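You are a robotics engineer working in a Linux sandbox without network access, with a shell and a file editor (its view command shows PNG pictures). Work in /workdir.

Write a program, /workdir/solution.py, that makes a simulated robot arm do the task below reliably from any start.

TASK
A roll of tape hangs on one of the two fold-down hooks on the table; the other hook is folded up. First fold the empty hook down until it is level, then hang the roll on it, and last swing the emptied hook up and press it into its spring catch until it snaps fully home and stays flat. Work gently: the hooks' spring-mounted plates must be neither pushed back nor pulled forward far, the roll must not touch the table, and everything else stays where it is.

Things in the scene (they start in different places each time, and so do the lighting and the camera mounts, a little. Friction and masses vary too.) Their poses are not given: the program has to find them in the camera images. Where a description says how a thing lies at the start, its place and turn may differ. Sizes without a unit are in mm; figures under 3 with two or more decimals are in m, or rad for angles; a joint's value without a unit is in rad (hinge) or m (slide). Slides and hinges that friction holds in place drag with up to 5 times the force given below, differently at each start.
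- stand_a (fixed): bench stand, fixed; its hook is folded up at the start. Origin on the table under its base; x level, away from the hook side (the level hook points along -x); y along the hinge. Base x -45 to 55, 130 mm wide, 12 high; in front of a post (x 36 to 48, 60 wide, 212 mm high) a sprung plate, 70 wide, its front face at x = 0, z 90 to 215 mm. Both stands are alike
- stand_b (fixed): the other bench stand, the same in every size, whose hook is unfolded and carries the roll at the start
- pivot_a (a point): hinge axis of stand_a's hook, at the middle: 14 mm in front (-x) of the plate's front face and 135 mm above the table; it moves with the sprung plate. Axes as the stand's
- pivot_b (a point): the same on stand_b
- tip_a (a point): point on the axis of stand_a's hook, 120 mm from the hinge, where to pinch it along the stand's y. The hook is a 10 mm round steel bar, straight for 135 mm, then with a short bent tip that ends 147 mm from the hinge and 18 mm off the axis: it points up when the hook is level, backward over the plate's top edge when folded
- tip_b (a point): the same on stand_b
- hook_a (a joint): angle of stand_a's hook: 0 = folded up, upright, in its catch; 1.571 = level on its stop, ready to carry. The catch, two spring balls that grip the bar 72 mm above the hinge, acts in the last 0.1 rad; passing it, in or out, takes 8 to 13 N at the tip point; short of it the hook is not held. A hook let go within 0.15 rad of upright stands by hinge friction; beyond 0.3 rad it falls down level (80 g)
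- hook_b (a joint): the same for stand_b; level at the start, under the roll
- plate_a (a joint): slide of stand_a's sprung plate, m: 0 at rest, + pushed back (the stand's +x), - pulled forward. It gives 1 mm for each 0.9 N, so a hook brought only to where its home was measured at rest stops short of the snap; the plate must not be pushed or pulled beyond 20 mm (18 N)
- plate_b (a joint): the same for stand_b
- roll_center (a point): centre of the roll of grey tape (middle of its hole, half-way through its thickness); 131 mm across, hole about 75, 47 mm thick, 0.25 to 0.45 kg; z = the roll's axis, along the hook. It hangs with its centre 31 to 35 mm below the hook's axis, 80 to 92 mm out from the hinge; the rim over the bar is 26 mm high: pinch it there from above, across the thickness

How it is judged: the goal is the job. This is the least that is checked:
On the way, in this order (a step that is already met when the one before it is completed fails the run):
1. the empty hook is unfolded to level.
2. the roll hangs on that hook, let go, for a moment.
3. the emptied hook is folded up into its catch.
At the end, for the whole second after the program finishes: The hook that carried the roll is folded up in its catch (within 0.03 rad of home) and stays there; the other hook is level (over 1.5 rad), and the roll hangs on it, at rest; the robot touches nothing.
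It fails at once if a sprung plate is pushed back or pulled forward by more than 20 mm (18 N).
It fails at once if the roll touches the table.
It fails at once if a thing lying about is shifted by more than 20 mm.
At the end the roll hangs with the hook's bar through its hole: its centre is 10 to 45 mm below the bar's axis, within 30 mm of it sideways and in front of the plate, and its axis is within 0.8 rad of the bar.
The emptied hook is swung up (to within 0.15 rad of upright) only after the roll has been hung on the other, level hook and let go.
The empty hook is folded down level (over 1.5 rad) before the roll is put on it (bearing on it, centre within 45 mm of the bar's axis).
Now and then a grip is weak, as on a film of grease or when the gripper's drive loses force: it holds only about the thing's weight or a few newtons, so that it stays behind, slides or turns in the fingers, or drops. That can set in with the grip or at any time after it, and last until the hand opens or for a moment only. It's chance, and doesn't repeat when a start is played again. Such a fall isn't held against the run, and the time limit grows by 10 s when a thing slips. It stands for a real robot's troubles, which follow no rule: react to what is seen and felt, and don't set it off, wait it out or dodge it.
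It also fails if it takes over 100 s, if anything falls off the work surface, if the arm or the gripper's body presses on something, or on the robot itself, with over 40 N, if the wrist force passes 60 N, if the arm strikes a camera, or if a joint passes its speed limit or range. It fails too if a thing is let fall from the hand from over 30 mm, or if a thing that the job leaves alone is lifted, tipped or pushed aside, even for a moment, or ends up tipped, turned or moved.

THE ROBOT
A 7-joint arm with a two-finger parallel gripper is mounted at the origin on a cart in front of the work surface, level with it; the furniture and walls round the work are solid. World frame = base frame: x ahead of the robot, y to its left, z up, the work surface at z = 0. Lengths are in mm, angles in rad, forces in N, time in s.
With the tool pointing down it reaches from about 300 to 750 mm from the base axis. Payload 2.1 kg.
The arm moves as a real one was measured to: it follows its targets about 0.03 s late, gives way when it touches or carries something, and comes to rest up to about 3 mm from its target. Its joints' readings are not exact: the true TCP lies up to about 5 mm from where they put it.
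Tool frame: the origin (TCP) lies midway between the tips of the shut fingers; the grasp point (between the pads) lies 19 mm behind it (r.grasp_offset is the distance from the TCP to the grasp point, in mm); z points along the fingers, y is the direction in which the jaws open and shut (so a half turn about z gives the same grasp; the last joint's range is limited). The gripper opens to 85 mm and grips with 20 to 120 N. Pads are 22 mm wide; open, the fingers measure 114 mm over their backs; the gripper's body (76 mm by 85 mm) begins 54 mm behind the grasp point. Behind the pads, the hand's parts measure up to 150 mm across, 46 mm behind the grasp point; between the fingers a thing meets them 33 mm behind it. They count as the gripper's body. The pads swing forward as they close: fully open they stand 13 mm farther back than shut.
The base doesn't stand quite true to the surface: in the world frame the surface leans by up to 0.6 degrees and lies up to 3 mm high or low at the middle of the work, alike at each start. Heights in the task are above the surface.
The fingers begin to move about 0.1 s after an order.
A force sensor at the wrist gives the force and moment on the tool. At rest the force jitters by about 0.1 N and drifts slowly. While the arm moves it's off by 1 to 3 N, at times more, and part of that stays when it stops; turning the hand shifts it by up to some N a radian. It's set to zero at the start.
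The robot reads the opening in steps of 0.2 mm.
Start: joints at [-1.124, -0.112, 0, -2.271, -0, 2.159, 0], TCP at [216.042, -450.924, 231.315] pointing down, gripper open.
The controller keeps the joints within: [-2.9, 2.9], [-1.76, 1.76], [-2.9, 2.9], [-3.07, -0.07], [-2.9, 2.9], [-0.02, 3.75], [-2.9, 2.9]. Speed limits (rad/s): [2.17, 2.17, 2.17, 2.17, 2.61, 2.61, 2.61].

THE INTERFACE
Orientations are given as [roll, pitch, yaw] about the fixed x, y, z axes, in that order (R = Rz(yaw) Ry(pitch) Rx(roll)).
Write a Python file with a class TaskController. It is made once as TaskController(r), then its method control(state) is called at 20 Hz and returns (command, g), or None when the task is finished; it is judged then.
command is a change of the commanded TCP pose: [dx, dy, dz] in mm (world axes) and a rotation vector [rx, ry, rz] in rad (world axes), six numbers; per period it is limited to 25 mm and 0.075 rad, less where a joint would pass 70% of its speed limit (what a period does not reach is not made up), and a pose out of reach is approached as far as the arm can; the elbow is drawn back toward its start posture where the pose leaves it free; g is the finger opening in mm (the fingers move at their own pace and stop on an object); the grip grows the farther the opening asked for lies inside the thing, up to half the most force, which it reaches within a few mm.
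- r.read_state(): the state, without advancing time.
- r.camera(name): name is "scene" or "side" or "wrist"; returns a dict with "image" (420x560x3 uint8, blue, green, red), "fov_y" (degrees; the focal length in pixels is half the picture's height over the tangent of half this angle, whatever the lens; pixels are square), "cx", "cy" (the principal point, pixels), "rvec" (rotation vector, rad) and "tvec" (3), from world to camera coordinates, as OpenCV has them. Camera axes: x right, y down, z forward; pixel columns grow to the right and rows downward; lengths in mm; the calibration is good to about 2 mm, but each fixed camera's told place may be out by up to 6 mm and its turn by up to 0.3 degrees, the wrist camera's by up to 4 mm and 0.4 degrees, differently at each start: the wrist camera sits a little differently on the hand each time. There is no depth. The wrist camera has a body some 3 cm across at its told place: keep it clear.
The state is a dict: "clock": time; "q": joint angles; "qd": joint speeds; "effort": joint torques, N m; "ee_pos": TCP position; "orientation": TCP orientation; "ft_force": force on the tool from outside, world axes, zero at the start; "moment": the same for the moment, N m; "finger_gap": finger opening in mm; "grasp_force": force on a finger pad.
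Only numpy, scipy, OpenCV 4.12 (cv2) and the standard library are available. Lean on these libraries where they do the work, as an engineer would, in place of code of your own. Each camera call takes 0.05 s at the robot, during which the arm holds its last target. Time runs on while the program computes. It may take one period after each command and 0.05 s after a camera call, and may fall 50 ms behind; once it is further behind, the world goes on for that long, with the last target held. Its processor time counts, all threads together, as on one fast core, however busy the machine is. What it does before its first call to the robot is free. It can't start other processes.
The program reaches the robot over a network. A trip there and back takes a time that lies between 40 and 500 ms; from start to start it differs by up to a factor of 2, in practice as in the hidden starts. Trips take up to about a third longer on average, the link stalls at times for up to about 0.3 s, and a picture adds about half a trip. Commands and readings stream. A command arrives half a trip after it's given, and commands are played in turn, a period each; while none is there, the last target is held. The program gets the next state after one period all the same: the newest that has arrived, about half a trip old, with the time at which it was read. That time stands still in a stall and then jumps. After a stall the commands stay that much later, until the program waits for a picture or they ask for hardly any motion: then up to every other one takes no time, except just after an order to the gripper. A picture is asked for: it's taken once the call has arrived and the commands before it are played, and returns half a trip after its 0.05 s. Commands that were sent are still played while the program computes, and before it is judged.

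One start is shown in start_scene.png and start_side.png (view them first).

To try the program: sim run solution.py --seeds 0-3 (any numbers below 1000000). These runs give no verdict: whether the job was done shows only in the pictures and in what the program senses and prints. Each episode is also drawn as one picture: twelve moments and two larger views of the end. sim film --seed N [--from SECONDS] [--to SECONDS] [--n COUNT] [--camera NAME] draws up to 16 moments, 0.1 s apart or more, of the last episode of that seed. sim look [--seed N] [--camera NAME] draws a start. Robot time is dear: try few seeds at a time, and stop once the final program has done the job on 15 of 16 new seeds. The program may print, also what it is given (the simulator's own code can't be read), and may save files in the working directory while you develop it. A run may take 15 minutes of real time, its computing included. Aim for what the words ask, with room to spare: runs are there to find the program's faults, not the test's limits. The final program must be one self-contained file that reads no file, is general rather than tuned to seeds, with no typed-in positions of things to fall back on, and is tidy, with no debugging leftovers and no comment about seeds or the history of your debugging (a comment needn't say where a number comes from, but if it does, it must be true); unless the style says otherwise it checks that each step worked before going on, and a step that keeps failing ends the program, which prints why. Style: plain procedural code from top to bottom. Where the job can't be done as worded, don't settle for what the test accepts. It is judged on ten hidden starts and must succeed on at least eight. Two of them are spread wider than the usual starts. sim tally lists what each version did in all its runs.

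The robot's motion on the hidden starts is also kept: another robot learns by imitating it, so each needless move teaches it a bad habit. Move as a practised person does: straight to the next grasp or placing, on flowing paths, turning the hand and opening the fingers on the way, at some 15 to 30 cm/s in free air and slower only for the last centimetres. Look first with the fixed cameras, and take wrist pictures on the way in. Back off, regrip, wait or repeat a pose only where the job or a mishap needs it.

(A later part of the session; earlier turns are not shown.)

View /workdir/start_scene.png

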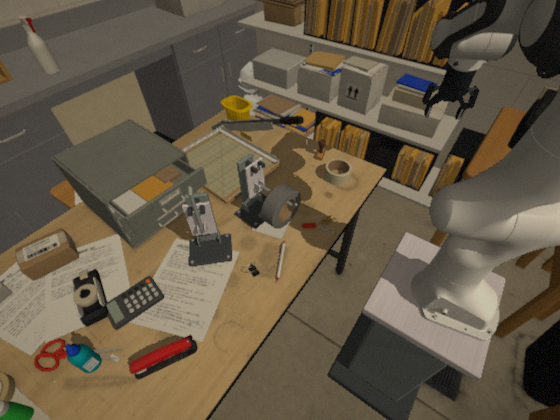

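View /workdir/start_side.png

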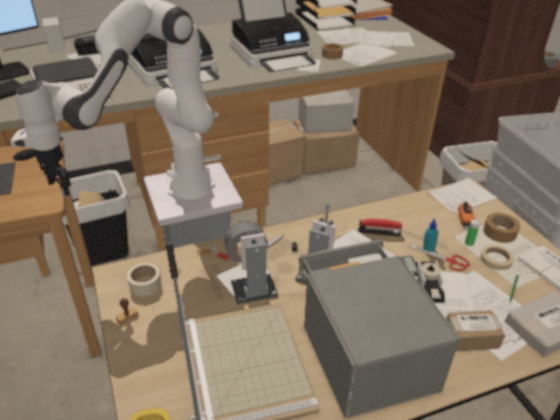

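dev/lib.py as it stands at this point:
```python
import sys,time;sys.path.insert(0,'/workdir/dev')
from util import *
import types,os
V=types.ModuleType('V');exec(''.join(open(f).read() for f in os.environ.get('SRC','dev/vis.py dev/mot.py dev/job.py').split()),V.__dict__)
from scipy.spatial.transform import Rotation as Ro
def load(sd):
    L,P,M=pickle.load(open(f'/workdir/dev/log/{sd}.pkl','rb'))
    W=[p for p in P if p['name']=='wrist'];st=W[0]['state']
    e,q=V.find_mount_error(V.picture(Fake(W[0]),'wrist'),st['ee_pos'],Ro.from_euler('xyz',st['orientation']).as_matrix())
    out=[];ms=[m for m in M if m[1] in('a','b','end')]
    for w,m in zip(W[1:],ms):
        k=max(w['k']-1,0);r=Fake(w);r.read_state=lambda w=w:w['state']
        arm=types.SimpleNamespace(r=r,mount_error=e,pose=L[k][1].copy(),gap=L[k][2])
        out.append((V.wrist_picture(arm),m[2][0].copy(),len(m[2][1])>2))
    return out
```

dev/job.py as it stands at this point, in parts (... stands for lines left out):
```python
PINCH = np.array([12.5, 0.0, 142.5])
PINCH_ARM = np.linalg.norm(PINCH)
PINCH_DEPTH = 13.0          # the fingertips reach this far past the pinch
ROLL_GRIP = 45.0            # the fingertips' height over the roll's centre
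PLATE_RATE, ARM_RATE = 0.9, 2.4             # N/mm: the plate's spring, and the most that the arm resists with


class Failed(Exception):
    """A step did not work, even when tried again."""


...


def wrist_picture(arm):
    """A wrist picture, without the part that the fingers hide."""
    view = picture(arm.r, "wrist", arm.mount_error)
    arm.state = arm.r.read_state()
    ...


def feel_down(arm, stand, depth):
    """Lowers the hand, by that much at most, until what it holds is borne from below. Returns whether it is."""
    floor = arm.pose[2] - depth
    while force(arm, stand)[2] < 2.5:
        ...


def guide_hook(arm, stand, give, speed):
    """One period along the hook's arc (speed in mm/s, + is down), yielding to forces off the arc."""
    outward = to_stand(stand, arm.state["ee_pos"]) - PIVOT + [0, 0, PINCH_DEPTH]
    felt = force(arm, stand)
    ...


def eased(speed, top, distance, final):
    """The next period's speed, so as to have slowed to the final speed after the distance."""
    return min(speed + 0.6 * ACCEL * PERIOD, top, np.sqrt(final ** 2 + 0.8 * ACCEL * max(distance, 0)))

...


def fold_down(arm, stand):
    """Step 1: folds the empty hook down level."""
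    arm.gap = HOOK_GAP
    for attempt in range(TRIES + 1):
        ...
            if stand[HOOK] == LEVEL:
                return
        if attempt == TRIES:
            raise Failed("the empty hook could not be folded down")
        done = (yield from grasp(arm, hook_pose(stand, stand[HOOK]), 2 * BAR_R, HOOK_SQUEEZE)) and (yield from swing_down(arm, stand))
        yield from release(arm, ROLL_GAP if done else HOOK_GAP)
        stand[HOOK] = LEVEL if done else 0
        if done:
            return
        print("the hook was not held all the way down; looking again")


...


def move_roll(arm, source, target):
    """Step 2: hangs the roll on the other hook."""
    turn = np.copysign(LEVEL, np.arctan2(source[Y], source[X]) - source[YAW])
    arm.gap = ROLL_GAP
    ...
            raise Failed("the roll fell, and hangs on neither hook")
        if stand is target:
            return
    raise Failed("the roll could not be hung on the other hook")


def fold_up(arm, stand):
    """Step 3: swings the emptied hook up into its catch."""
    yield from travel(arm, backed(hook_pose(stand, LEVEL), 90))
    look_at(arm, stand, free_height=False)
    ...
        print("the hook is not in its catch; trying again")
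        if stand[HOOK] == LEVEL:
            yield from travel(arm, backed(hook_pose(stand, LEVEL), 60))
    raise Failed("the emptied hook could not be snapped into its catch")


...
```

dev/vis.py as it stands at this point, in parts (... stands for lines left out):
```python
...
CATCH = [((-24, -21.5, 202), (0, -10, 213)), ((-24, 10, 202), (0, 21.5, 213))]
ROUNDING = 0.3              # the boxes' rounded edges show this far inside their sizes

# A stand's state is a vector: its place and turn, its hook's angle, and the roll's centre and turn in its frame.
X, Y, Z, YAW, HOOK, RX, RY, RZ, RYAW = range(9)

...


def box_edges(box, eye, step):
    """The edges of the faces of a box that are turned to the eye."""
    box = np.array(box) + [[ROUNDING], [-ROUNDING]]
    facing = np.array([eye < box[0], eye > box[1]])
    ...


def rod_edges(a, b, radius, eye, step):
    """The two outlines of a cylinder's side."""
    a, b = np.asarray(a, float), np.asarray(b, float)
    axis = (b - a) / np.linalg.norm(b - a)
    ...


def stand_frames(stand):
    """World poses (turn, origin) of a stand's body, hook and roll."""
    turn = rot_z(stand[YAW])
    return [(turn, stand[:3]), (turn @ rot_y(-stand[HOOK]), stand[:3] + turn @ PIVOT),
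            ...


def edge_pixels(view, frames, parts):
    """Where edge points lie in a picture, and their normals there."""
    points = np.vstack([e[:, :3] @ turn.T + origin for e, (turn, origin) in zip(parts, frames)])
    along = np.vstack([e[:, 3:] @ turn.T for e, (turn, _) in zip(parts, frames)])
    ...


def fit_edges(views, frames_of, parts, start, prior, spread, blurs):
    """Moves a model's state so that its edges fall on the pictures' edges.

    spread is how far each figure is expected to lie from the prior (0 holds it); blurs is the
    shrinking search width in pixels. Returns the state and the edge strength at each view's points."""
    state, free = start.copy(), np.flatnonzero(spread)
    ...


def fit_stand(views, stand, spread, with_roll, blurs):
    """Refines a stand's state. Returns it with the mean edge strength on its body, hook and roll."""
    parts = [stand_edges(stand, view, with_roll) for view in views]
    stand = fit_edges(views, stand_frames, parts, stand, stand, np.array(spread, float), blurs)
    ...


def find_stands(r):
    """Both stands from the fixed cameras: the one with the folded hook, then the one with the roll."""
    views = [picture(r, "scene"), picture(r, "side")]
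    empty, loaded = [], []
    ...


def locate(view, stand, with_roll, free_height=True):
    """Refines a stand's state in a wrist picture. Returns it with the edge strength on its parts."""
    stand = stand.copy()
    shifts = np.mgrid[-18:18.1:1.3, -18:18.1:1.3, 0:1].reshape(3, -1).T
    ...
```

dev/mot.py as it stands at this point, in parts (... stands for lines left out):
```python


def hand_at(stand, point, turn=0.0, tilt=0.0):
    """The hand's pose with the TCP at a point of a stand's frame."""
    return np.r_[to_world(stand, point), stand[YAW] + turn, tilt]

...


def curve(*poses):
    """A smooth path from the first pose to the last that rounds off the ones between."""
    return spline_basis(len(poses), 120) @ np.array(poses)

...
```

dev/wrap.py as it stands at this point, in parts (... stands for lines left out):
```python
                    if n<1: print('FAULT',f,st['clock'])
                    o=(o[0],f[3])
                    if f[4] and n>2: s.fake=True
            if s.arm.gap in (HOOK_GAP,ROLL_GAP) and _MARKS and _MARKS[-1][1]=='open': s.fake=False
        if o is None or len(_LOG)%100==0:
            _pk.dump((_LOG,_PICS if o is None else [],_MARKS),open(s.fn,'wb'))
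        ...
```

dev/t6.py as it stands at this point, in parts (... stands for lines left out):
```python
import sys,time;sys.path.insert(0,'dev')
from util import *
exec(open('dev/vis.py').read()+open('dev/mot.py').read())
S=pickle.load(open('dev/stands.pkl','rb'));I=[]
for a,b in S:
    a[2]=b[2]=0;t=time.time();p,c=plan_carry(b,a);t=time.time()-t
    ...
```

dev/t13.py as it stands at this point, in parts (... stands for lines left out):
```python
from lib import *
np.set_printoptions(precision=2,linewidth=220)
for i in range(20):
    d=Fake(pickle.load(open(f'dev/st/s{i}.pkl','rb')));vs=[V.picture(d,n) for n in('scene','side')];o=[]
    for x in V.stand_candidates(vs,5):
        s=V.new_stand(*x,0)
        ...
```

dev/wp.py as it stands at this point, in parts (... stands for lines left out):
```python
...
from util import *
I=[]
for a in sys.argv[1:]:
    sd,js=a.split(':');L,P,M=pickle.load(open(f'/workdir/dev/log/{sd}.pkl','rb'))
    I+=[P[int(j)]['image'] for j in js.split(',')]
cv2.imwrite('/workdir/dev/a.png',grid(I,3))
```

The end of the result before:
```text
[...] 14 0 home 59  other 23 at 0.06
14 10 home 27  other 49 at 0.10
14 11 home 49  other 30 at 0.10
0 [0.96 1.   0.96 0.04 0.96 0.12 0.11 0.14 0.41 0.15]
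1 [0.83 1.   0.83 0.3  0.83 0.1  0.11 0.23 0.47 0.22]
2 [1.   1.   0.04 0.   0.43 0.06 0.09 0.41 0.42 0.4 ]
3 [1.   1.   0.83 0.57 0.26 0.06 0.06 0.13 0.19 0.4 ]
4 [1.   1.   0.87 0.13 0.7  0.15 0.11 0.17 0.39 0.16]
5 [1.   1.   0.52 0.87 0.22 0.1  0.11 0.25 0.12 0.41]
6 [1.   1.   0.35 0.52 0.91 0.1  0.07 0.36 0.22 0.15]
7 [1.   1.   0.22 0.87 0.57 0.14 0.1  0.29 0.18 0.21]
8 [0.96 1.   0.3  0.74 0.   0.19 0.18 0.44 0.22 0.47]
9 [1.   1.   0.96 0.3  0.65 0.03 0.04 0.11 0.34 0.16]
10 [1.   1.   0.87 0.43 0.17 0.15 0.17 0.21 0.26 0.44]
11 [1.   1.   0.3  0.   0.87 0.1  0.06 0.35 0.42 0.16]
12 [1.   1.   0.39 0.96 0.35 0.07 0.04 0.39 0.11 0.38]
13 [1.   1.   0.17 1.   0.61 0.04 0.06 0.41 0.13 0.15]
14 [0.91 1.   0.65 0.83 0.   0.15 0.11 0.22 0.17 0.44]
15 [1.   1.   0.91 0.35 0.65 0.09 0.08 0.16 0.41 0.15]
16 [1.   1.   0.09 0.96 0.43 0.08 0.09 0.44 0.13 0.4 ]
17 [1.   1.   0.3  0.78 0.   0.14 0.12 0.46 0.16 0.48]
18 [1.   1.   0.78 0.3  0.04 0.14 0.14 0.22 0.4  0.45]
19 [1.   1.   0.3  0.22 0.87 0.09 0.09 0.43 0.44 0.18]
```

```bash
cd /workdir; cat > solution.py <<'E'
"""Folds the empty hook down, moves the roll of tape onto it, and snaps the emptied hook into its catch.

The stands are found by fitting a model's edges to the fixed cameras' pictures, and again to a wrist picture on
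the way in to each grasp. The moves are generators that yield one command a period. Lengths are in mm.
"""
from types import SimpleNamespace

import cv2
import numpy as np
from scipy.interpolate import BSpline
from scipy.ndimage import maximum_filter
from scipy.optimize import least_squares
from scipy.spatial.transform import Rotation


class Failed(Exception):
    """A step did not work, even when tried again."""


# ------------------------------------------------------------------------------------------------------ the things
# A stand's frame: x away from the hook, y along the hinge, z up. Boxes are given by two opposite corners.
BASE = ((-45, -65, 0), (55, 65, 12))
POST = ((36, -30, 12), (48, 30, 212))
PLATE = ((0, -35, 90), (7.5, 35, 215))
CATCH = [((-24, -21.5, 202), (0, -10, 213)), ((-24, 10, 202), (0, 21.5, 213))]
ROUNDING = 0.3                              # the boxes' rounded edges show this far inside their sizes
PIVOT = np.array([-14.0, 0.0, 135.0])
BEND = np.array([0.0, 0.0, 135.0])          # from the hinge, folded up: the end of the straight bar
HOOK_END = np.array([12.8, 0.0, 143.5])     # and the centre of the bent tip's round end
BAR_R = 5.0
LEVEL = np.pi / 2
ROLL_R, HOLE_R, ROLL_W = 65.5, 37.5, 47.0
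HANG_X, HANG_Z = PIVOT[0] - 86, PIVOT[2] - 33       # the centre of a roll that hangs properly

# A stand's state is a vector: its place and turn, its hook's angle, and the roll's centre and turn in its frame.
X, Y, Z, YAW, HOOK, RX, RY, RZ, RYAW = range(9)


def rot_y(a):
    return np.array([[np.cos(a), 0, np.sin(a)], [0, 1, 0], [-np.sin(a), 0, np.cos(a)]])


def rot_z(a):
    return np.array([[np.cos(a), -np.sin(a), 0], [np.sin(a), np.cos(a), 0], [0, 0, 1]])


def to_world(stand, points):
    return stand[:3] + np.asarray(points, float) @ rot_z(stand[YAW]).T


def to_stand(stand, points):
    return (points - stand[:3]) @ rot_z(stand[YAW])


def with_hook_at(stand, angle):
    return np.r_[stand[:HOOK], angle, stand[RX:]]


def stand_frames(stand):
    """World poses (turn, origin) of a stand's body, hook and roll."""
    turn = rot_z(stand[YAW])
    return [(turn, stand[:3]), (turn @ rot_y(-stand[HOOK]), stand[:3] + turn @ PIVOT),
            (turn @ rot_z(stand[RYAW]), stand[:3] + turn @ stand[RX:RYAW])]


# -------------------------------------------------------------------------------------------------------- pictures
def picture(r, name, mount_error=(0.0, 0.0, 0.0)):
    """A camera's pose and its picture's colour gradients. mount_error is in the camera's axes."""
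    shot = r.camera(name)
    height, width = shot["image"].shape[:2]
    turn = cv2.Rodrigues(np.asarray(shot["rvec"], float))[0]
    tone = cv2.GaussianBlur(np.log(shot["image"].astype(np.float32) + 12), (0, 0), 0.7)
    return {"name": name, "R": turn, "eye": turn.T @ np.subtract(mount_error, shot["tvec"]),
            "f": height / 2 / np.tan(np.radians(shot["fov_y"]) / 2), "c": np.array([shot["cx"], shot["cy"]]),
            "clear": np.pad(np.ones((height - 8, width - 8), np.uint8), 4),
            "gx": cv2.Sobel(tone, cv2.CV_32F, 1, 0, scale=0.125),
            "gy": cv2.Sobel(tone, cv2.CV_32F, 0, 1, scale=0.125)}


def project(view, points):
    p = (points - view["eye"]) @ view["R"].T
    return p[..., :2] / np.maximum(p[..., 2:], 1) * view["f"] + view["c"]


def project_edges(view, points, directions):
    """Where edge points lie in a picture, and their normals there."""
    pixels = project(view, points)
    tangent = project(view, points + directions) - pixels
    return pixels, tangent[..., ::-1] * [1, -1] / (np.linalg.norm(tangent, axis=-1, keepdims=True) + 1e-9)


def in_sight(view, points):
    u, v = project(view, points).T
    height, width = view["clear"].shape
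    return view["clear"][v.clip(0, height - 1).astype(int), u.clip(0, width - 1).astype(int)] > 0


def edge_strength(view, pixels, normals):
    """How clear an edge across the given normals is at a grid of pixels, from 0 to 1."""
    gx, gy = (cv2.remap(view[key], pixels.astype(np.float32), None, cv2.INTER_LINEAR) for key in ("gx", "gy"))
    nx, ny = normals[..., :1].astype(np.float32), normals[..., 1:].astype(np.float32)
    across = np.linalg.norm(gx * nx + gy * ny, axis=-1)
    along = np.linalg.norm(gx * ny - gy * nx, axis=-1)
    strength = np.maximum(across - 1.5 * along, 0)
    return strength / (strength + 0.08)


# ------------------------------------------------------------------------------------------------ the model's edges
# Edges are arrays with a row for each point on them: the point, then the edge's direction there.
def line(a, b, spacing):
    a, b = np.asarray(a, float), np.asarray(b, float)
    length = np.linalg.norm(b - a)
    count = max(int(length / spacing), 1)
    points = a + np.outer((np.arange(count) + 0.5) / count, b - a)
    return np.hstack([points, np.tile((b - a) / length, (count, 1))])


def ring(x, radius, spacing):
    t = np.arange(0, 2 * np.pi, spacing / radius)
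    return np.column_stack([np.full_like(t, x), radius * np.cos(t), radius * np.sin(t), 0 * t, -np.sin(t), np.cos(t)])


def box_edges(box, eye, spacing):
    """The edges of the faces of a box that are turned to the eye."""
    box = np.array(box) + [[ROUNDING], [-ROUNDING]]
    facing = np.array([eye < box[0], eye > box[1]])
    edges = []
    for j, k in ((1, 2), (2, 0), (0, 1)):
        for side_j, side_k in ((0, 0), (0, 1), (1, 0), (1, 1)):
            if facing[side_j, j] or facing[side_k, k]:
                ends = box.copy()
                ends[:, j], ends[:, k] = box[side_j, j], box[side_k, k]
                edges.append(line(*ends, spacing))
    return np.vstack(edges)


def rod_edges(a, b, radius, eye, spacing):
    """The two outlines of a cylinder's side."""
    a, b = np.asarray(a, float), np.asarray(b, float)
    axis = (b - a) / np.linalg.norm(b - a)
    out = eye - a - (eye - a) @ axis * axis
    lean = min(radius / np.linalg.norm(out), 1)
    out /= np.linalg.norm(out)
    offsets = [radius * (lean * out + s * np.sqrt(1 - lean ** 2) * np.cross(axis, out)) for s in (-1, 1)]
    return np.vstack([line(a + offset, b + offset, spacing) for offset in offsets])


def pad_edges():
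    """The edges of the fully open finger pads that the wrist camera sees, in the tool frame."""
    edges = []
    for s in (-1, 1):
        face, seam, back, tip, heel = 42.6 * s, 44.6 * s, 50.1 * s, -13, -50.5
        edges += [line((-11, face, tip), (-11, back, tip), 1), line((-11, face, tip), (11, face, tip), 2),
                  line((-11, seam, tip), (-11, seam, heel), 4), line((-11, back, tip), (-11, back, heel), 4),
                  line((11, face, tip), (11, face, tip - 15), 3)]
    return np.vstack(edges)


def behind_box(box, eye, points):
    inner = np.array(box) + [[2 * ROUNDING], [-2 * ROUNDING]]
    t = (inner[:, None] - points) / (eye - points + 1e-9)
    return np.maximum(t.min(0).max(1), 0) < t.max(0).min(1)


def behind_roll(eye, points):
    ray = eye - points
    a, b = (ray[:, 1:] ** 2).sum(1), (ray[:, 1:] * points[:, 1:]).sum(1)
    root = np.sqrt(np.maximum(b ** 2 - a * ((points[:, 1:] ** 2).sum(1) - (ROLL_R - ROUNDING) ** 2), 0))
    faces = (np.array([[-1], [1]]) * (ROLL_W / 2 - ROUNDING) - points[:, 0]) / (ray[:, 0] + 1e-9)
    return np.maximum(np.maximum((-b - root) / a, faces.min(0)), 0) < np.minimum((-b + root) / a, faces.max(0))


def stand_edges(stand, view, with_roll):
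    """The edges of body, hook and roll that a camera can see, each in its part's frame."""
    spacing = 5.0 if view["name"] == "wrist" else 8.0
    frames = stand_frames(stand)
    body_eye, hook_eye, roll_eye = ((view["eye"] - origin) @ turn for turn, origin in frames)
    boxes = [BASE, POST, PLATE] + CATCH
    parts = [np.vstack([box_edges(box, body_eye, spacing) for box in boxes]),
             np.vstack([rod_edges(a, b, BAR_R, hook_eye, spacing) for a, b in (((0, 0, 15), BEND), (BEND, HOOK_END))])]
    if with_roll:
        near = np.copysign(ROLL_W / 2, roll_eye[0])
        parts.append(np.vstack([ring(near, ROLL_R, spacing), ring(-near, ROLL_R, spacing), ring(near, HOLE_R, spacing),
                                rod_edges((-near, 0, 0), (near, 0, 0), ROLL_R, roll_eye, spacing)]))
    seen = []
    for edges, (turn, origin) in zip(parts, frames):
        points = edges[:, :3] @ turn.T + origin
        hidden = np.any([behind_box(box, body_eye, to_stand(stand, points)) for box in boxes], axis=0)
        if with_roll:
            hidden |= behind_roll(roll_eye, (points - frames[2][1]) @ frames[2][0])
        seen.append(edges[~hidden & in_sight(view, points)])
    return seen


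def placed(frames, parts):
    """The parts' edge points and directions in the world."""
    return (np.vstack([edges[:, :3] @ turn.T + origin for edges, (turn, origin) in zip(parts, frames)]),
            np.vstack([edges[:, 3:] @ turn.T for edges, (turn, _) in zip(parts, frames)]))


# ----------------------------------------------------------------------------------------------- fitting the model
def edge_support(view, frames, parts):
    """For each part, the edge strength within a pixel of each of its points."""
    pixels, normals = project_edges(view, *placed(frames, parts))
    strength = edge_strength(view, pixels[:, None] + normals[:, None] * [[-1], [0], [1]], normals[:, None]).max(1)
    return np.split(strength, np.cumsum([len(edges) for edges in parts])[:-1])


def best_shift(view, frames, parts, shifts):
    """Of some shifts in the world, the index of the one that lays the parts' edges best on the picture's."""
    points, directions = placed(frames, parts)
    normals = project_edges(view, points[::2], directions[::2])[1]
    return edge_strength(view, project(view, points[::2] + shifts[:, None]), normals[None]).sum(1).argmax()


def fit_edges(views, frames_of, parts, start, spread, widths):
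    """Moves a model's state so that its edges fall on the pictures' edges.

    spread is how far each figure may be expected to move (0 holds it); widths are the search widths, in pixels."""
    state, free = start.copy(), np.flatnonzero(spread)
    for width in widths:
        offsets = np.linspace(-3, 3, 2 * int(max(6, 3 * width)) + 1) * width
        nudged = [frames_of(state + 1e-3 * np.diag(spread)[i]) for i in free]
        rows, misses = [np.eye(len(free))], [(start - state)[free] / spread[free]]
        for view, edges in zip(views, parts):
            pixels, normals = project_edges(view, *placed(frames_of(state), edges))
            slopes = [((project(view, placed(frames, edges)[0]) - pixels) * normals).sum(1) * 1e3 for frames in nudged]
            across = pixels[:, None] + normals[:, None] * offsets[:, None]
            pull = edge_strength(view, across, normals[:, None]) ** 4 * np.exp(-0.5 * (offsets / width) ** 2)
            total = pull.sum(1) + 1e-9
            weight = np.sqrt(total / (total + 0.1)) / (2 * width)
            rows.append(np.transpose(slopes) * weight[:, None])
            misses.append(pull @ offsets / total * weight)
        state[free] += 1.5 * np.linalg.lstsq(np.vstack(rows), np.concatenate(misses), rcond=None)[0] * spread[free]
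    return state


def fit_stand(views, stand, spread, with_roll, widths):
    """Refines a stand's state. Returns it with the mean edge strength on its body, hook and roll."""
    parts = [stand_edges(stand, view, with_roll) for view in views]
    stand = fit_edges(views, stand_frames, parts, stand, np.array(spread, float), widths)
    support = [edge_support(view, stand_frames(stand), edges) for view, edges in zip(views, parts)]
    return stand, [part.sum() / (len(part) + 1) for part in map(np.concatenate, zip(*support))]


def stand_candidates(views, count=5):
    """The (score, x, y, yaw) of the places in reach where the pictures show most of a stand's edges."""
    cell, rim = 4.0, 22
    xs = np.arange(300 - rim * cell, 780 + rim * cell, cell)
    ys = np.arange(-480 - rim * cell, 600 + rim * cell, cell)
    grid = np.stack(np.meshgrid(xs, ys, [0.0], indexing="ij"), -1)[:, :, 0]
    yaws = np.arange(-1.4, 1.41, 0.1)
    score = np.zeros((len(yaws), len(xs) - 2 * rim, len(ys) - 2 * rim), np.float32)

    def edge_map(view, z, direction):
        return cv2.dilate(edge_strength(view, *project_edges(view, grid + [0, 0, z], direction)), np.ones((2, 2)))

    def add(total, strength, points):
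        for i, j in np.rint(points[:, :2] / cell).astype(int) + rim:
            total += strength[i:i + total.shape[0], j:j + total.shape[1]]

    for view in views:
        level = {z: [edge_map(view, z, rot_z(k * np.pi / 12)[:, 0]) for k in range(12)] for z in (10, 213)}
        upright = {z: edge_map(view, z, [0, 0, 1]) for z in (60, 110, 150, 190)}
        for total, yaw in zip(score, yaws):
            for z, ((x0, y0, _), (x1, y1, _)) in ((10, BASE), (213, POST), (213, PLATE)):
                sides = [((x, y0, 0), (x, y1, 0), yaw + LEVEL) for x in (x0, x1)]
                sides += [((x0, y, 0), (x1, y, 0), yaw) for y in (y0, y1) if x1 - x0 > 20]
                for a, b, heading in sides:
                    add(total, level[z][round(heading * 12 / np.pi) % 12], line(a, b, 16)[:, :3] @ rot_z(yaw).T)
            for z, strength in upright.items():
                corners = [(x, y, 0) for low, high in (POST, PLATE) if z > low[2]
                           for x in (low[0], high[0]) for y in (low[1], high[1])]
                add(total, strength, np.array(corners) @ rot_z(yaw).T)
    best = score.max(0)
    peaks = np.argwhere(best == maximum_filter(best, 31))
    peaks = peaks[np.argsort(-best[tuple(peaks.T)])[:count]]
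    return [(best[i, j], xs[i + rim], ys[j + rim], yaws[score[:, i, j].argmax()]) for i, j in peaks]


def find_stands(r):
    """Both stands from the fixed cameras: the one with the folded hook, then the one with the roll."""
    for _ in range(TRIES):
        views = [picture(r, "scene"), picture(r, "side")]
        empty, loaded = [], []
        for score, x, y, yaw in stand_candidates(views):
            stand = np.array([x, y, 0, yaw, 0, HANG_X, 0, HANG_Z, 0])
            stand, (body, hook) = fit_stand(views, stand, [8, 8, 4, 0.1, 0, 0, 0, 0, 0], False, (2, 1.5, 1, 1))
            empty.append((score / 50 + 2 * body + hook, body, stand))
            stand = with_hook_at(stand, LEVEL)
            stand, (body, _, roll) = fit_stand(views, stand, [4, 4, 2, 0.05, 0, 5, 0, 0, 0], True, (1.5, 1, 1))
            loaded.append((score / 50 + 2 * body + roll, body, stand))
        pairs = [(a, b) for i, a in enumerate(empty) for j, b in enumerate(loaded) if i != j]
        a, b = max(pairs, key=lambda pair: pair[0][0] + pair[1][0])
        if min(a[1], b[1]) > 0.25:
            a[2][Z] = b[2][Z] = 0
            return a[2], b[2]
    raise Failed("the fixed cameras do not show two stands")


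def find_mount_error(r):
    """How far the wrist camera sits from its told place, from where it sees the open pads."""
    for _ in range(TRIES):
        view, state = picture(r, "wrist"), r.read_state()
        tool = Rotation.from_euler("xyz", state["orientation"]).as_matrix()

        def frames_of(error):
            return [(tool, state["ee_pos"] - error @ view["R"])]

        parts = [pad_edges()]
        guesses = np.mgrid[-9:9.1:0.6, -10:10.1:0.6, -8:10.1:2].reshape(3, -1).T
        guess = guesses[best_shift(view, frames_of(np.zeros(3)), parts, -guesses @ view["R"])]
        error = fit_edges([view], frames_of, [parts], guess, np.full(3, 5.0), (1.5, 1.5, 1, 1, 1, 1))
        if edge_support(view, frames_of(error), parts)[0].mean() > 0.4:
            return error
    raise Failed("the wrist camera does not show the finger pads")


def locate(view, stand, with_roll, free_height):
    """Refines a stand's state in a wrist picture. Returns it with the edge strength on its parts."""
    stand = stand.copy()
    shifts = np.mgrid[-20:20.1:1.3, -20:20.1:1.3, 0:1].reshape(3, -1).T
    stand[:3] += shifts[best_shift(view, stand_frames(stand), stand_edges(stand, view, with_roll)[:2], shifts)]
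    if with_roll:
        shifts = np.mgrid[-150 - stand[RX]:-55 - stand[RX]:1.0, -6:6.1:2, 0:1].reshape(3, -1).T
        roll = stand_edges(stand, view, True)[2:]
        stand[RX:RYAW] += shifts[best_shift(view, stand_frames(stand)[2:], roll, shifts @ rot_z(stand[YAW]).T)]
    spread = [8, 8, 8 if free_height else 0, 0.08, 0] + ([6, 4, 0, 0.08] if with_roll else [0, 0, 0, 0])
    stand, _ = fit_stand([view], stand, spread, with_roll, (5, 4, 3, 3))
    return fit_stand([view], stand, spread, with_roll, (2, 2, 1.5, 1.5, 1, 1))


def hook_support(view, stand):
    """How well a wrist picture shows the hook at the stand's angle: its bar, its bend and its round end."""
    turn, origin = stand_frames(stand)[1]
    eye = (view["eye"] - origin) @ turn
    sight = (eye - HOOK_END) / np.linalg.norm(eye - HOOK_END)
    across = np.cross(sight, HOOK_END - BEND)
    across /= np.linalg.norm(across)
    onward, t = np.cross(across, sight), np.linspace(-1.3, 1.3, 15)[:, None]
    arc, along = BAR_R * (np.cos(t) * onward + np.sin(t) * across), np.cos(t) * across - np.sin(t) * onward
    edges = np.vstack([rod_edges((0, 0, 40), BEND, BAR_R, eye, 10), rod_edges(BEND, HOOK_END, BAR_R, eye, 4),
                       np.hstack([HOOK_END + arc, along]), np.hstack([BEND - arc, along])[::2]])
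    edges = edges[in_sight(view, edges[:, :3] @ turn.T + origin)]
    return edge_support(view, [(turn, origin)], [edges])[0].mean() if len(edges) > 5 else 0.0


def hook_angle(view, stand, most):
    """The angle, up to most, at which a wrist picture shows the stand's hook."""
    angles = np.arange(-0.02, most + 0.02, 0.01)
    return np.clip(max(angles, key=lambda angle: hook_support(view, with_hook_at(stand, angle))), 0, LEVEL)


# ----------------------------------------------------------------------------------------------------------- paths
# A pose of the hand is [x, y, z, yaw, tilt]. With no tilt the fingers point down; they open across the yaw direction.
PERIOD = 0.05
FAST = 280.0                # mm/s
ACCEL = 650.0               # mm/s^2
TURN_ARM = 245.0            # a turn of 1 rad takes as long as a move of this many mm
CLEARANCE = 29.0            # sought between the carried roll and the axes of the hooks, and the stands


def tool_rotation(pose):
    return Rotation.from_euler("xyz", [np.pi, -pose[4], pose[3]])


def hand_at(stand, point, turn=0.0, tilt=0.0):
    """The hand's pose with the TCP at a point of a stand's frame."""
    return np.r_[to_world(stand, point), stand[YAW] + turn, tilt]


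def backed(pose, distance):
    return np.r_[pose[:3] - distance * tool_rotation(pose).as_matrix()[:, 2], pose[3:]]


def at_height(pose, z):
    return np.r_[pose[:2], z, pose[3:]]


def spline_basis(controls, count):
    degree = min(3, controls - 1)
    knots = np.r_[[0] * degree, np.linspace(0, 1, controls - degree + 1), [1] * degree]
    return BSpline(knots, np.eye(controls), degree)(np.linspace(0, 1, count))


def curve(*poses):
    """A smooth path from the first pose to the last that rounds off the ones between."""
    return spline_basis(len(poses), 120) @ np.array(poses)


def fastest_joints(path):
    """Rough angles of the elbow and the last joint along a path, as these come nearest their speed limits."""
    upper_arm, forearm = 327, 393
    last = path[:, 3] - np.arctan2(path[:, 1], path[:, 0])
    span = np.hypot(np.hypot(path[:, 0], path[:, 1]) - 88 - 280 * path[:, 4] * np.cos(last), path[:, 2] - 50)
    elbow = np.arccos(np.clip((upper_arm ** 2 + forearm ** 2 - span ** 2) / (2 * upper_arm * forearm), -1, 1))
    return np.column_stack([elbow, last])


def timed(path, top=FAST, first=0.0, last=0.0, gentle=60.0):
    """The path's poses, one a period, at up to the top speed, and at the gentle one for its first and last mm."""
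    moves = np.diff(path, axis=0)
    turns = np.abs(np.hstack([moves[:, 3:], np.diff(fastest_joints(path), axis=0)])).max(1)
    ds = np.maximum(np.linalg.norm(moves[:, :3], axis=1), TURN_ARM * turns) + 1e-6
    s = np.r_[0, np.cumsum(ds)]
    bend = np.linalg.norm(np.diff(moves[:, :3] / ds[:, None], axis=0), axis=1) / ds[1:]
    limit = np.where((s < first) | (s > s[-1] - last), gentle, top)
    limit = np.r_[0, np.minimum(limit[1:-1], np.sqrt(1.5 * ACCEL / (bend + 1e-9))), 0]
    speed = np.sqrt(np.min(limit ** 2 + 2 * ACCEL * np.abs(s[:, None] - s), axis=1))
    t = np.r_[0, np.cumsum(2 * ds / (speed[1:] + speed[:-1]))]
    ticks = np.interp(np.arange(-1, np.ceil(t[-1] / PERIOD) + 3) * PERIOD, t, s)
    ticks = np.convolve(ticks, np.ones(3) / 3, "valid")
    return np.column_stack([np.interp(ticks, s, column) for column in path.T])


def roll_distance(poses, points):
    """The distance from the roll, at each [x, y, z, yaw] of its centre, to each point."""
    d = points - poses[:, None, :3]
    cos, sin = np.cos(poses[:, 3:]), np.sin(poses[:, 3:])
    axial = np.abs(d[..., 0] * cos + d[..., 1] * sin) - ROLL_W / 2
    radius = np.hypot(d[..., 1] * cos - d[..., 0] * sin, d[..., 2])
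    radial = np.maximum(radius - ROLL_R, HOLE_R - radius)
    return np.hypot(np.maximum(axial, 0), np.maximum(radial, 0)) + np.minimum(np.maximum(axial, radial), 0)


def plan_carry(source, target):
    """A short, smooth path of the roll's [x, y, z, yaw] off one hook and onto the other, clear of both stands."""
    hook = np.vstack([line((0, 0, 0), (-140, 0, 0), 10)[:, :3], (-141, 0, 9), (-147, 0, 18)]) + PIVOT
    corners = [(x, s * y, z) for x, y in ((5, 30), (43, 25), (-19, 17)) for s in (-1, 1) for z in range(90, 215, 20)]
    obstacles = np.vstack([to_world(stand, np.vstack([hook, corners])) for stand in (source, target)])

    def centre(stand, x, y, z):
        return np.r_[to_world(stand, (x, y, z)), stand[YAW]]

    # The first guess goes round the end of whichever hook reaches out farther.
    out, high = -215, PIVOT[2] + 9
    leave, enter = centre(source, out, 0, high), centre(target, out, 0, high)
    x, y, _, stand = max((*to_stand(target, leave[:3]), target), (*to_stand(source, enter[:3]), source),
                         key=lambda place: place[0])
    corner = centre(stand, min(out, x), y, high)
    guess = np.array([centre(source, *source[RX:RYAW]), centre(source, source[RX], 0, HANG_Z + 30),
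                      centre(source, source[RX] - 30, 0, high), centre(source, -170, 0, high),
                      leave, (leave + corner) / 2, corner, (corner + enter) / 2, enter,
                      centre(target, -170, 0, high), centre(target, HANG_X - 30, 0, high),
                      centre(target, HANG_X, 0, HANG_Z + 35), centre(target, HANG_X, 0, HANG_Z + 2)])

    # All but the two poses at either end are then moved, to make the path taut and keep its clearance.
    basis, scale = spline_basis(len(guess), 70)[5:-5], np.array([1, 1, 1, 120.0])
    tautness = np.vstack([weight * np.diff(np.eye(len(guess)), order, 0) for weight, order in ((0.03, 1), (0.05, 2))])

    def controls(inner):
        return np.vstack([guess[:2], inner.reshape(-1, 4) / scale, guess[-2:]])

    def crowding(poses):
        lack = np.maximum(CLEARANCE - roll_distance(poses, obstacles), 0)
        near_base = np.maximum(270 - np.hypot(poses[:, 0], poses[:, 1]), 0)
        return 0.3 * np.sqrt((lack ** 2).sum(1) + 0.1 * near_base ** 2)

    def misses(inner):
        return np.r_[crowding(basis @ controls(inner)), (tautness @ controls(inner) * scale).ravel()]

    def slopes(inner):
        poses = basis @ controls(inner)
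        by_pose = (np.stack([crowding(poses + d) for d in np.diag(0.1 / scale)], 1) - crowding(poses)[:, None]) / 0.1
        return np.vstack([(basis[:, 2:-2, None] * by_pose[:, None]).reshape(len(poses), -1),
                          np.kron(tautness[:, 2:-2], np.eye(4))])

    best = least_squares(misses, (guess[2:-2] * scale).ravel(), slopes, x_scale=1.0, max_nfev=25, ftol=1e-3)
    path = curve(*controls(best.x))
    if roll_distance(path[12:-12], obstacles).min() < BAR_R + 1:
        raise Failed("there is no room to carry the roll between the stands")
    return path


# ------------------------------------------------------------------------------------------------ moving and feeling
TRIES = 4
STAND_SEEN, ROLL_SEEN = 0.3, 0.35           # the least mean edge strength that counts as seen
# Finger openings around a thing and squeezing it, its width, and the force on a pad that counts as a firm grip.
HOOK_GRIP = SimpleNamespace(open=36.0, shut=7.8, width=2 * BAR_R, firm=18.0)
ROLL_GRIP = SimpleNamespace(open=64.0, shut=38.0, width=ROLL_W, firm=40.0)


def step(arm, pose):
    """One period's command, to a pose."""
    command = np.r_[pose[:3] - arm.pose[:3], (tool_rotation(pose) * tool_rotation(arm.pose).inv()).as_rotvec()]
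    arm.pose = np.array(pose, float)
    yield command, arm.gap


def move(arm, *poses, **speeds):
    for pose in timed(curve(arm.pose, *poses), **speeds):
        yield from step(arm, pose)


def travel(arm, goal, gap):
    """Moves to the goal in an arch over the stands, and sets the fingers' opening on the way."""
    distance = np.linalg.norm(goal[:2] - arm.pose[:2])
    top = max(goal[2] + min(30, 0.15 * distance), 265 if distance > 60 else 0)
    poses = timed(curve(arm.pose, at_height(arm.pose, max(top, arm.pose[2])),
                        at_height(arm.pose + 0.8 * (goal - arm.pose), top), goal))
    for i, pose in enumerate(poses):
        if i == len(poses) // 3:
            arm.gap = gap
        yield from step(arm, pose)


def wrist_picture(arm):
    """A wrist picture, without the part that the fingers hide."""
    view = picture(arm.r, "wrist", arm.mount_error)
    arm.state = arm.r.read_state()
    # Motion that the controller had to cut short is not made up, so go on from where the arm really is.
    if np.linalg.norm(arm.state["ee_pos"] - arm.pose[:3]) > 6:
        arm.pose[:3] = arm.state["ee_pos"]
    yaw_error = np.angle(np.exp(1j * (arm.state["orientation"][2] - arm.pose[3])))
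    if abs(yaw_error) > 0.03:
        arm.pose[3] += yaw_error
    tool = tool_rotation(arm.pose).as_matrix()
    for s in (-1, 1):
        finger = [(x, s * (arm.gap / 2 + y), z) for x in (-15, 15) for y, z in ((-3, 2), (14, 2), (-3, -70), (45, -70))]
        outline = cv2.convexHull(project(view, finger @ tool.T + arm.pose[:3]).astype(np.int32))
        cv2.fillConvexPoly(view["clear"], outline, 0)
    return view


def look_at(arm, stand, free_height=True):
    """Updates a stand's place from a wrist picture, and returns the picture."""
    for _ in range(TRIES):
        view = wrist_picture(arm)
        found, (body, _) = locate(view, stand, False, free_height)
        if body > STAND_SEEN:
            stand[:] = found
            return view
    raise Failed("the wrist camera does not show the stand where it should be")


def sees_roll(arm, stand):
    """Whether a wrist picture shows the roll on the stand's hook. If so, both their places are updated."""
    for _ in range(2):
        found, (body, _, roll) = locate(wrist_picture(arm), stand, True, True)
        if body > STAND_SEEN and roll > ROLL_SEEN:
            stand[:] = found
            return True
    return False


def force(arm, stand):
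    """The force on the hand, less what it read just before the grasp, in a stand's axes."""
    return (arm.state["ft_force"] - arm.free_force) @ rot_z(stand[YAW])


def holding(arm):
    return arm.state["finger_gap"] > arm.gap + 0.25 or arm.state["grasp_force"] > 5


def grasp(arm, pose, grip):
    """Goes down to the pose and shuts the fingers. Returns whether they have a firm grip."""
    arm.gap = grip.open
    yield from move(arm, backed(pose, 35), pose, top=180, last=12, gentle=70)
    arm.gap, firm, shut_at = grip.shut, 0, np.inf
    for _ in range(80):
        yield from step(arm, arm.pose)
        if arm.state["finger_gap"] > grip.width + 3:
            arm.free_force = arm.state["ft_force"]
            continue
        shut_at = min(shut_at, arm.state["clock"])
        firm = firm + 1 if arm.state["grasp_force"] > grip.firm else 0
        if firm == 2 or not firm and arm.state["clock"] > shut_at + 0.4:
            break
    return firm == 2


def release(arm, grip):
    arm.gap = grip.open
    for _ in range(4):
        yield from step(arm, arm.pose)


def feel_down(arm, stand, depth):
    """Lowers the hand, by that much at most, until what it holds is borne from below. Returns whether it is."""
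    floor = arm.pose[2] - depth
    while holding(arm) and arm.pose[2] > floor:
        # The readings come late, so the hand only creeps while it is well ahead of them.
        lead = arm.state["ee_pos"][2] - arm.pose[2]
        if force(arm, stand)[2] > (3.2 if lead < 7 else 6):
            return True
        yield from step(arm, arm.pose - [0, 0, (20 if lead < 4.5 else 5) * PERIOD, 0, 0])
    return False


# -------------------------------------------------------------------------------------------------------- the hooks
# A hook turns between the pads about its outer contact. Pinched by its bent tip, it stays in the middle of them.
PINCH = np.array([12.5, 0.0, 142.5])
PINCH_ARM = np.linalg.norm(PINCH)
PINCH_DEPTH = 13.0                          # the fingertips reach this far past the pinch
PLATE_RATE, ARM_RATE = 0.9, 2.4             # N/mm: the plate's spring, and the arm's stiffness taken on the high side
HOME = 0.03                                 # a hook seen within this angle of upright is in its catch


def hook_pose(stand, angle, give=(0.0, 0.0)):
    """The hand pinching a hook at an angle; below 0 it pushes on straight. give is [outward, sideways] in mm.

    The hand leans as its reach needs, and turns with the bar through the catch so that the pads don't drag there."""
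    swing, push = max(angle, 0), -min(angle, 0) * PINCH_ARM
    tilt = np.clip((np.hypot(stand[X], stand[Y]) - 640) / 600, -0.25, 0.25) + 0.2 * np.tanh(swing / 0.2)
    pinch = PIVOT + rot_y(-swing) @ PINCH * (1 + give[0] / PINCH_ARM) + [push, give[1], 0]
    return hand_at(stand, pinch + PINCH_DEPTH * np.array([np.sin(tilt), 0, -np.cos(tilt)]), tilt=tilt)


def over_hook(stand):
    return backed(hook_pose(stand, stand[HOOK]), 60 + 30 * np.sin(stand[HOOK]))


def quarter_turn(stand):
    """The turn that sets the jaws along the hook, taken the way that leaves the last joint nearer its middle."""
    return np.copysign(LEVEL, np.arctan2(stand[Y], stand[X]) - stand[YAW])


def eased(speed, top, distance, final):
    """The next period's speed, so as to have slowed to the final speed after the distance."""
    return min(speed + 0.6 * ACCEL * PERIOD, top, np.sqrt(final ** 2 + 0.8 * ACCEL * max(distance, 0)))


def guide_hook(arm, stand, give, speed):
    """One period along the hook's arc (speed in mm/s, + is down), yielding to forces off the arc."""
    outward = to_stand(stand, arm.state["ee_pos"]) - PIVOT + [0, 0, PINCH_DEPTH]
    felt = force(arm, stand)
    off_arc = np.array([felt @ outward / np.linalg.norm(outward), felt[1]])
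    give += 0.04 * (off_arc - np.clip(off_arc, -1.5, 1.5))
    stand[HOOK] += speed * PERIOD / PINCH_ARM
    yield from step(arm, hook_pose(stand, stand[HOOK], give))


def swing_down(arm, stand):
    """Draws the pinched hook out of its catch and lays it on its stop. Returns whether it was held all the way."""
    give, speed, start = np.zeros(2), 0.0, stand[HOOK]
    while stand[HOOK] < LEVEL - 0.01:
        if not holding(arm):
            return False
        if force(arm, stand)[0] > 15:
            yield from move(arm, hook_pose(stand, start, give), top=80)
            return False
        speed = eased(speed, 45 if stand[HOOK] < 0.17 else 150, (LEVEL - 0.06 - stand[HOOK]) * PINCH_ARM, 30)
        yield from guide_hook(arm, stand, give, speed)
    return (yield from feel_down(arm, stand, 14))


def swing_up(arm, stand, most):
    """Swings the pinched hook up, presses until it snaps or the force reaches most, and eases off.

    Returns whether it was held all the way."""
    give, speed = np.zeros(2), 0.0
    while stand[HOOK] > 0.16 and holding(arm):
        speed = eased(speed, 150, (stand[HOOK] - 0.18) * PINCH_ARM, 30)
        yield from guide_hook(arm, stand, give, -speed)
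    catch_begins = to_stand(stand, hook_pose(stand, 0.16)[:3])[0]
    peak, rest_at_peak = 0.0, np.inf
    while stand[HOOK] > -0.25 and holding(arm):
        push, reached = -force(arm, stand)[0], to_stand(stand, arm.state["ee_pos"])[0]
        lead = to_stand(stand, arm.pose[:3])[0] - reached
        rest = reached - push / PLATE_RATE          # where the hand would bear no force; it jumps ahead at the snap
        if reached > catch_begins and push > peak:
            peak, rest_at_peak = push, rest
        if push > most or peak > 5 and push < peak - 1 and rest > rest_at_peak + 3:
            print(f"pressed the hook with {peak:.1f} N")
            ease = (lead + push / PLATE_RATE - 2) * rot_z(stand[YAW])[:, 0]
            yield from move(arm, arm.pose - np.r_[ease, 0, 0], top=70)
            return True
        # The readings come late, so the hand only creeps once its lead over them could build up the whole force.
        spare = (most - push) / PLATE_RATE + most / ARM_RATE - lead
        yield from guide_hook(arm, stand, give, -25 if spare > 0 or reached < catch_begins and stand[HOOK] > 0 else -7)
    return False


def find_hook(arm, stand):
    """After a mishap: measures the hook's angle from the side, as friction may hold it anywhere on its way."""
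    yield from travel(arm, hand_at(stand, (-70, 0, 325), quarter_turn(stand)), HOOK_GRIP.open)
    stand[HOOK] = hook_angle(look_at(arm, stand), stand, LEVEL)
    print(f"the hook stands at {stand[HOOK]:.2f} rad")


# --------------------------------------------------------------------------------------------------------- the roll
RIM_GRIP = 45.0                             # the fingertips' height over the roll's centre


def look_for_roll(arm, stand, turn):
    """Goes to look down on a level hook. Returns whether the roll hangs on it."""
    yield from travel(arm, hand_at(stand, (stand[RX], 0, 240), turn), ROLL_GRIP.open)
    return sees_roll(arm, stand)


def carry(arm, source, target, turn):
    """Grips the roll, threads it off one hook and sets it on the other. Returns whether it was held all the way."""
    path = np.pad(plan_carry(source, target) + [0, 0, RIM_GRIP, turn], ((0, 0), (0, 1)))
    if not (yield from grasp(arm, path[0], ROLL_GRIP)):
        return False
    for pose in timed(path, top=220, first=22, last=15, gentle=50):
        if not holding(arm):
            return False
        x, y, _ = to_stand(source, arm.pose[:3])
        if arm.state["grasp_force"] < ROLL_GRIP.firm and x > -122 and abs(y) < 25:
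            # The grip has weakened while the roll is still over its own hook: set it back there.
            yield from feel_down(arm, source, arm.pose[2] - path[0, 2] + 3)
            return False
        yield from step(arm, pose)
    return (yield from feel_down(arm, target, 18))


# ---------------------------------------------------------------------------------------------------------- the job
def fold_down(arm, stand):
    """Step 1: folds the empty hook down level."""
    for attempt in range(TRIES):
        yield from travel(arm, over_hook(stand), HOOK_GRIP.open)
        look_at(arm, stand, free_height=not attempt)
        done = yield from grasp(arm, hook_pose(stand, stand[HOOK]), HOOK_GRIP)
        if done:
            done = yield from swing_down(arm, stand)
        yield from release(arm, HOOK_GRIP)
        if not done:
            print("the hook was not held all the way down")
            yield from find_hook(arm, stand)
        if done or stand[HOOK] > LEVEL - 0.025:
            stand[HOOK] = LEVEL
            return
    raise Failed("the empty hook could not be folded down")


def move_roll(arm, source, target):
    """Step 2: hangs the roll on the other hook."""
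    turn = quarter_turn(source)
    if not (yield from look_for_roll(arm, source, turn)):
        raise Failed("the roll is not seen on its hook")
    for _ in range(TRIES):
        done = yield from carry(arm, source, target, turn)
        yield from release(arm, ROLL_GRIP)
        if done and sees_roll(arm, target):
            return
        print("the roll did not get onto the other hook in the fingers")
        for stand in sorted([source, target], key=lambda s: np.hypot(*to_stand(s, arm.pose[:3])[:2] - [HANG_X, 0])):
            if (yield from look_for_roll(arm, stand, turn)):
                break
        else:
            raise Failed("the roll fell and hangs on neither hook")
        if stand is target:
            return
    raise Failed("the roll could not be hung on the other hook")


def fold_up(arm, stand):
    """Step 3: swings the emptied hook up into its catch."""
    for attempt in range(TRIES):
        yield from travel(arm, over_hook(stand), arm.gap)
        look_at(arm, stand, free_height=False)
        done = yield from grasp(arm, hook_pose(stand, stand[HOOK]), HOOK_GRIP)
        if done:
            done = yield from swing_up(arm, stand, most=13.0 if attempt else 11.5)
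        yield from release(arm, HOOK_GRIP)
        if done:
            stand[HOOK] = 0
            yield from move(arm, over_hook(stand))
            stand[HOOK] = hook_angle(look_at(arm, stand), stand, 0.3)
        if not done or stand[HOOK] > HOME:
            print("the hook is not seen in its catch")
            yield from find_hook(arm, stand)
        if stand[HOOK] <= HOME:
            return
    raise Failed("the emptied hook could not be snapped into its catch")


def job(arm):
    try:
        empty, loaded = find_stands(arm.r)
        arm.mount_error = find_mount_error(arm.r)
        yield from fold_down(arm, empty)
        print("the empty hook lies level on its stop")
        yield from move_roll(arm, loaded, empty)
        print(f"the roll hangs on it, {PIVOT[0] - empty[RX]:.0f} mm from the hinge")
        yield from fold_up(arm, loaded)
        print(f"the emptied hook is in its catch, seen at {loaded[HOOK]:.2f} rad")
    except Failed as why:
        print("stopped:", why)


class TaskController:
    def __init__(self, r):
        state = r.read_state()
        self.arm = SimpleNamespace(r=r, state=state, pose=np.r_[state["ee_pos"], state["orientation"][2], 0.0],
                                   gap=85.0, free_force=np.zeros(3), mount_error=np.zeros(3))
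        self.commands = job(self.arm)

    def control(self, state):
        self.arm.state = state
        return next(self.commands, None)
E
awk 'length>120{print FILENAME": "FNR" "length}' solution.py
# dev wrapper: add marks by patching, not in the program
python3 - <<'E'
s=open('dev/wrap.py').read()
s=s.replace("s.arm.gap in (HOOK_GAP,ROLL_GAP)","s.arm.gap in (HOOK_GRIP.open,ROLL_GRIP.open)")
s+='''
def _pre(fn,name):
    def g(arm,*a,**k):
        mark(arm,name);return (yield from fn(arm,*a,**k))
    return g
swing_down=_pre(swing_down,'pull');swing_up=_pre(swing_up,'swing');release=_pre(release,'open')
_g=grasp
def grasp(arm,pose,grip):
    global _A;ok=yield from _g(arm,pose,grip)
    if grip is ROLL_GRIP: mark(arm,'carry')
    return ok
_l=locate
def locate(*a):
    o=_l(*a);_MARKS.append((len(_LOG),'a',[o[0].copy(),o[1]]));return o
'''
open('dev/wrap.py','w').write(s)
E
cat > dev/t14.py <<'E'
import os;os.environ['SRC']='solution.py'
from lib import *
S=pickle.load(open('dev/stands.pkl','rb'))
for i in range(20):
    D=pickle.load(open(f'dev/st/s{i}.pkl','rb'));d=Fake(D);d.read_state=lambda:D['state'];t=time.time()
    a,b=V.find_stands(d);e=V.find_mount_error(d);print(i,(a-S[i][0])[[0,1,3]],(b-S[i][1])[[0,1,3]],e,'%.2f'%(time.time()-t))
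# state at picture vs commanded pose
E=[]
for sd in (2,3,4,5,6,7,8,9,10,11,12,13,14,15):
    L,P,M=pickle.load(open(f'dev/log/{sd}.pkl','rb'))
    E+=[np.linalg.norm(p['state']['ee_pos']-L[p['k']-1][1][:3]) for p in P if p['k']>0 and p['name']=='wrist']
print(np.sort(E)[-12:],np.median(E))
# random layouts: carry clearance and hand clearance on the transits
rng=np.random.default_rng(1);R=[]
def pts(s,roll):
    P=[V.box_edges(b,np.array([-1e3,1e3,1e3]),10)[:,:3] for b in (V.POST,V.PLATE,*V.CATCH)]+[V.line((-14,0,140),(-162,0,140),10)[:,:3]]
    if roll: P.append(np.vstack([V.ring(x,65.5,10)[:,:3] for x in(-23,23)])+[-100,0,102])
    return V.to_world(s,np.vstack(P))
def hand(path,P,gap):
    m=1e9
    for p in path:
        q=(P-p[:3])@V.tool_rotation(p).as_matrix()
        for lo,hi in (((-12,-gap/2-15,-50),(12,gap/2+15,0)),((-20,-gap/2-33,-85),(20,gap/2+33,-50)),((-38,-70,-200),(38,70,-85))):
            m=min(m,np.linalg.norm(np.maximum(np.maximum(np.array(lo)-q,q-hi),0),axis=1).min())
    return m
def trav(p,g):
    arm=types.SimpleNamespace(pose=p,gap=0);return [arm.pose.copy() for _ in V.travel(arm,g,0)]
for A,B in S+[(b,a) for a,b in S]:
    a=np.r_[A[:2],0,A[3],V.LEVEL,-100,0,102,0];b=np.r_[B[:2],0,B[3],V.LEVEL,-100,0,102,0];t=V.quarter_turn(b)
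    p=V.plan_carry(b,a);h=V.hook_pose(a,V.LEVEL);T1=trav(h,V.hand_at(b,(-100,0,240),t));T2=trav(V.hand_at(a,(-100,0,147),t),V.over_hook(b));n=len(T1)//3
    R.append([hand(T1[:n],pts(b,1),36),hand(T1[n:],np.vstack([pts(b,1),pts(a,0)]),64),hand(T2,pts(b,0),64),hand(T2,pts(a,0)[:-14],64),hand([V.hook_pose(b,x) for x in np.linspace(0,1.57,20)],pts(a,1),36)])
print(np.sort(R,0)[:4])
E
OMP_NUM_THREADS=1 python3 dev/t14.py
```

```text
0 [-0.125 -0.153  0.003] [-0.147 -0.072  0.001] [-2.635 -4.633  2.942] 0.74
1 [-0.145 -0.162 -0.003] [-0.431  0.074  0.002] [ 1.467 -3.886  2.843] 0.71
2 [-0.437 -0.063  0.005] [ 0.16  -0.113  0.001] [-1.751 -5.019  1.491] 0.69
3 [-0.223  0.095 -0.   ] [-0.327  0.148 -0.   ] [-1.352 -2.502  4.546] 0.72
4 [-0.267  0.035  0.   ] [-0.239  0.058  0.   ] [-1.332 -0.459 -0.306] 0.74
5 [-0.119  0.086 -0.001] [-0.214  0.123 -0.   ] [-2.129  0.947  1.916] 0.75
6 [ 0.05  -0.252  0.003] [-0.135 -0.017  0.   ] [-2.469 -3.182  5.554] 0.73
7 [-0.139  0.151 -0.001] [-0.406 -0.015  0.002] [-0.146 -2.64   3.914] 0.72
8 [-0.164 -0.114  0.003] [-0.255  0.174 -0.   ] [ 0.261 -3.383  3.431] 0.67
9 [-0.192 -0.018  0.001] [-0.157 -0.018  0.001] [-2.84  -2.526  3.598] 0.69
10 [-0.327 -0.033  0.004] [-0.341  0.018  0.001] [ 1.245 -3.945  0.213] 0.71
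11 [-0.124  0.08   0.   ] [-0.118  0.028  0.   ] [-2.32  -4.847  0.521] 0.73
12 [-0.219 -0.004  0.001] [-0.109  0.051  0.   ] [-0.908 -1.619  5.539] 0.73
13 [-0.199  0.128 -0.   ] [-0.234  0.058  0.001] [-3.217 -2.858  4.208] 0.69
14 [ 0.557 -1.167  0.02 ] [-0.294 -0.075  0.002] [-2.235 -4.093  2.533] 0.70
15 [-0.529 -0.005  0.004] [-0.207  0.005  0.001] [ 2.391 -2.174  5.181] 0.69
16 [-0.135 -0.016  0.002] [-0.007 -0.071  0.   ] [-0.488 -4.816  4.139] 0.68
17 [-0.292 -0.237 -0.01 ] [-0.391 -0.136  0.004] [-0.442 -0.724  6.013] 0.71
18 [-0.222  0.125 -0.002] [-0.624  0.202  0.   ] [-1.794 -5.251  4.581] 0.70
19 [-0.477  0.186 -0.   ] [-0.047 -0.118  0.001] [ 0.905 -3.236  2.37 ] 0.72
[1.905 1.916 2.008 2.055 2.083 2.179 2.223 2.332 2.34  2.387 2.416 2.664] 1.3085180989314713
[[  4.622  24.413  38.873  10.41    4.265]
 [ 81.924  37.871  69.743  10.54   81.596]
 [ 94.142  38.482  70.238  10.571  94.062]
 [106.183  38.967  83.206  10.625 105.98 ]]
```

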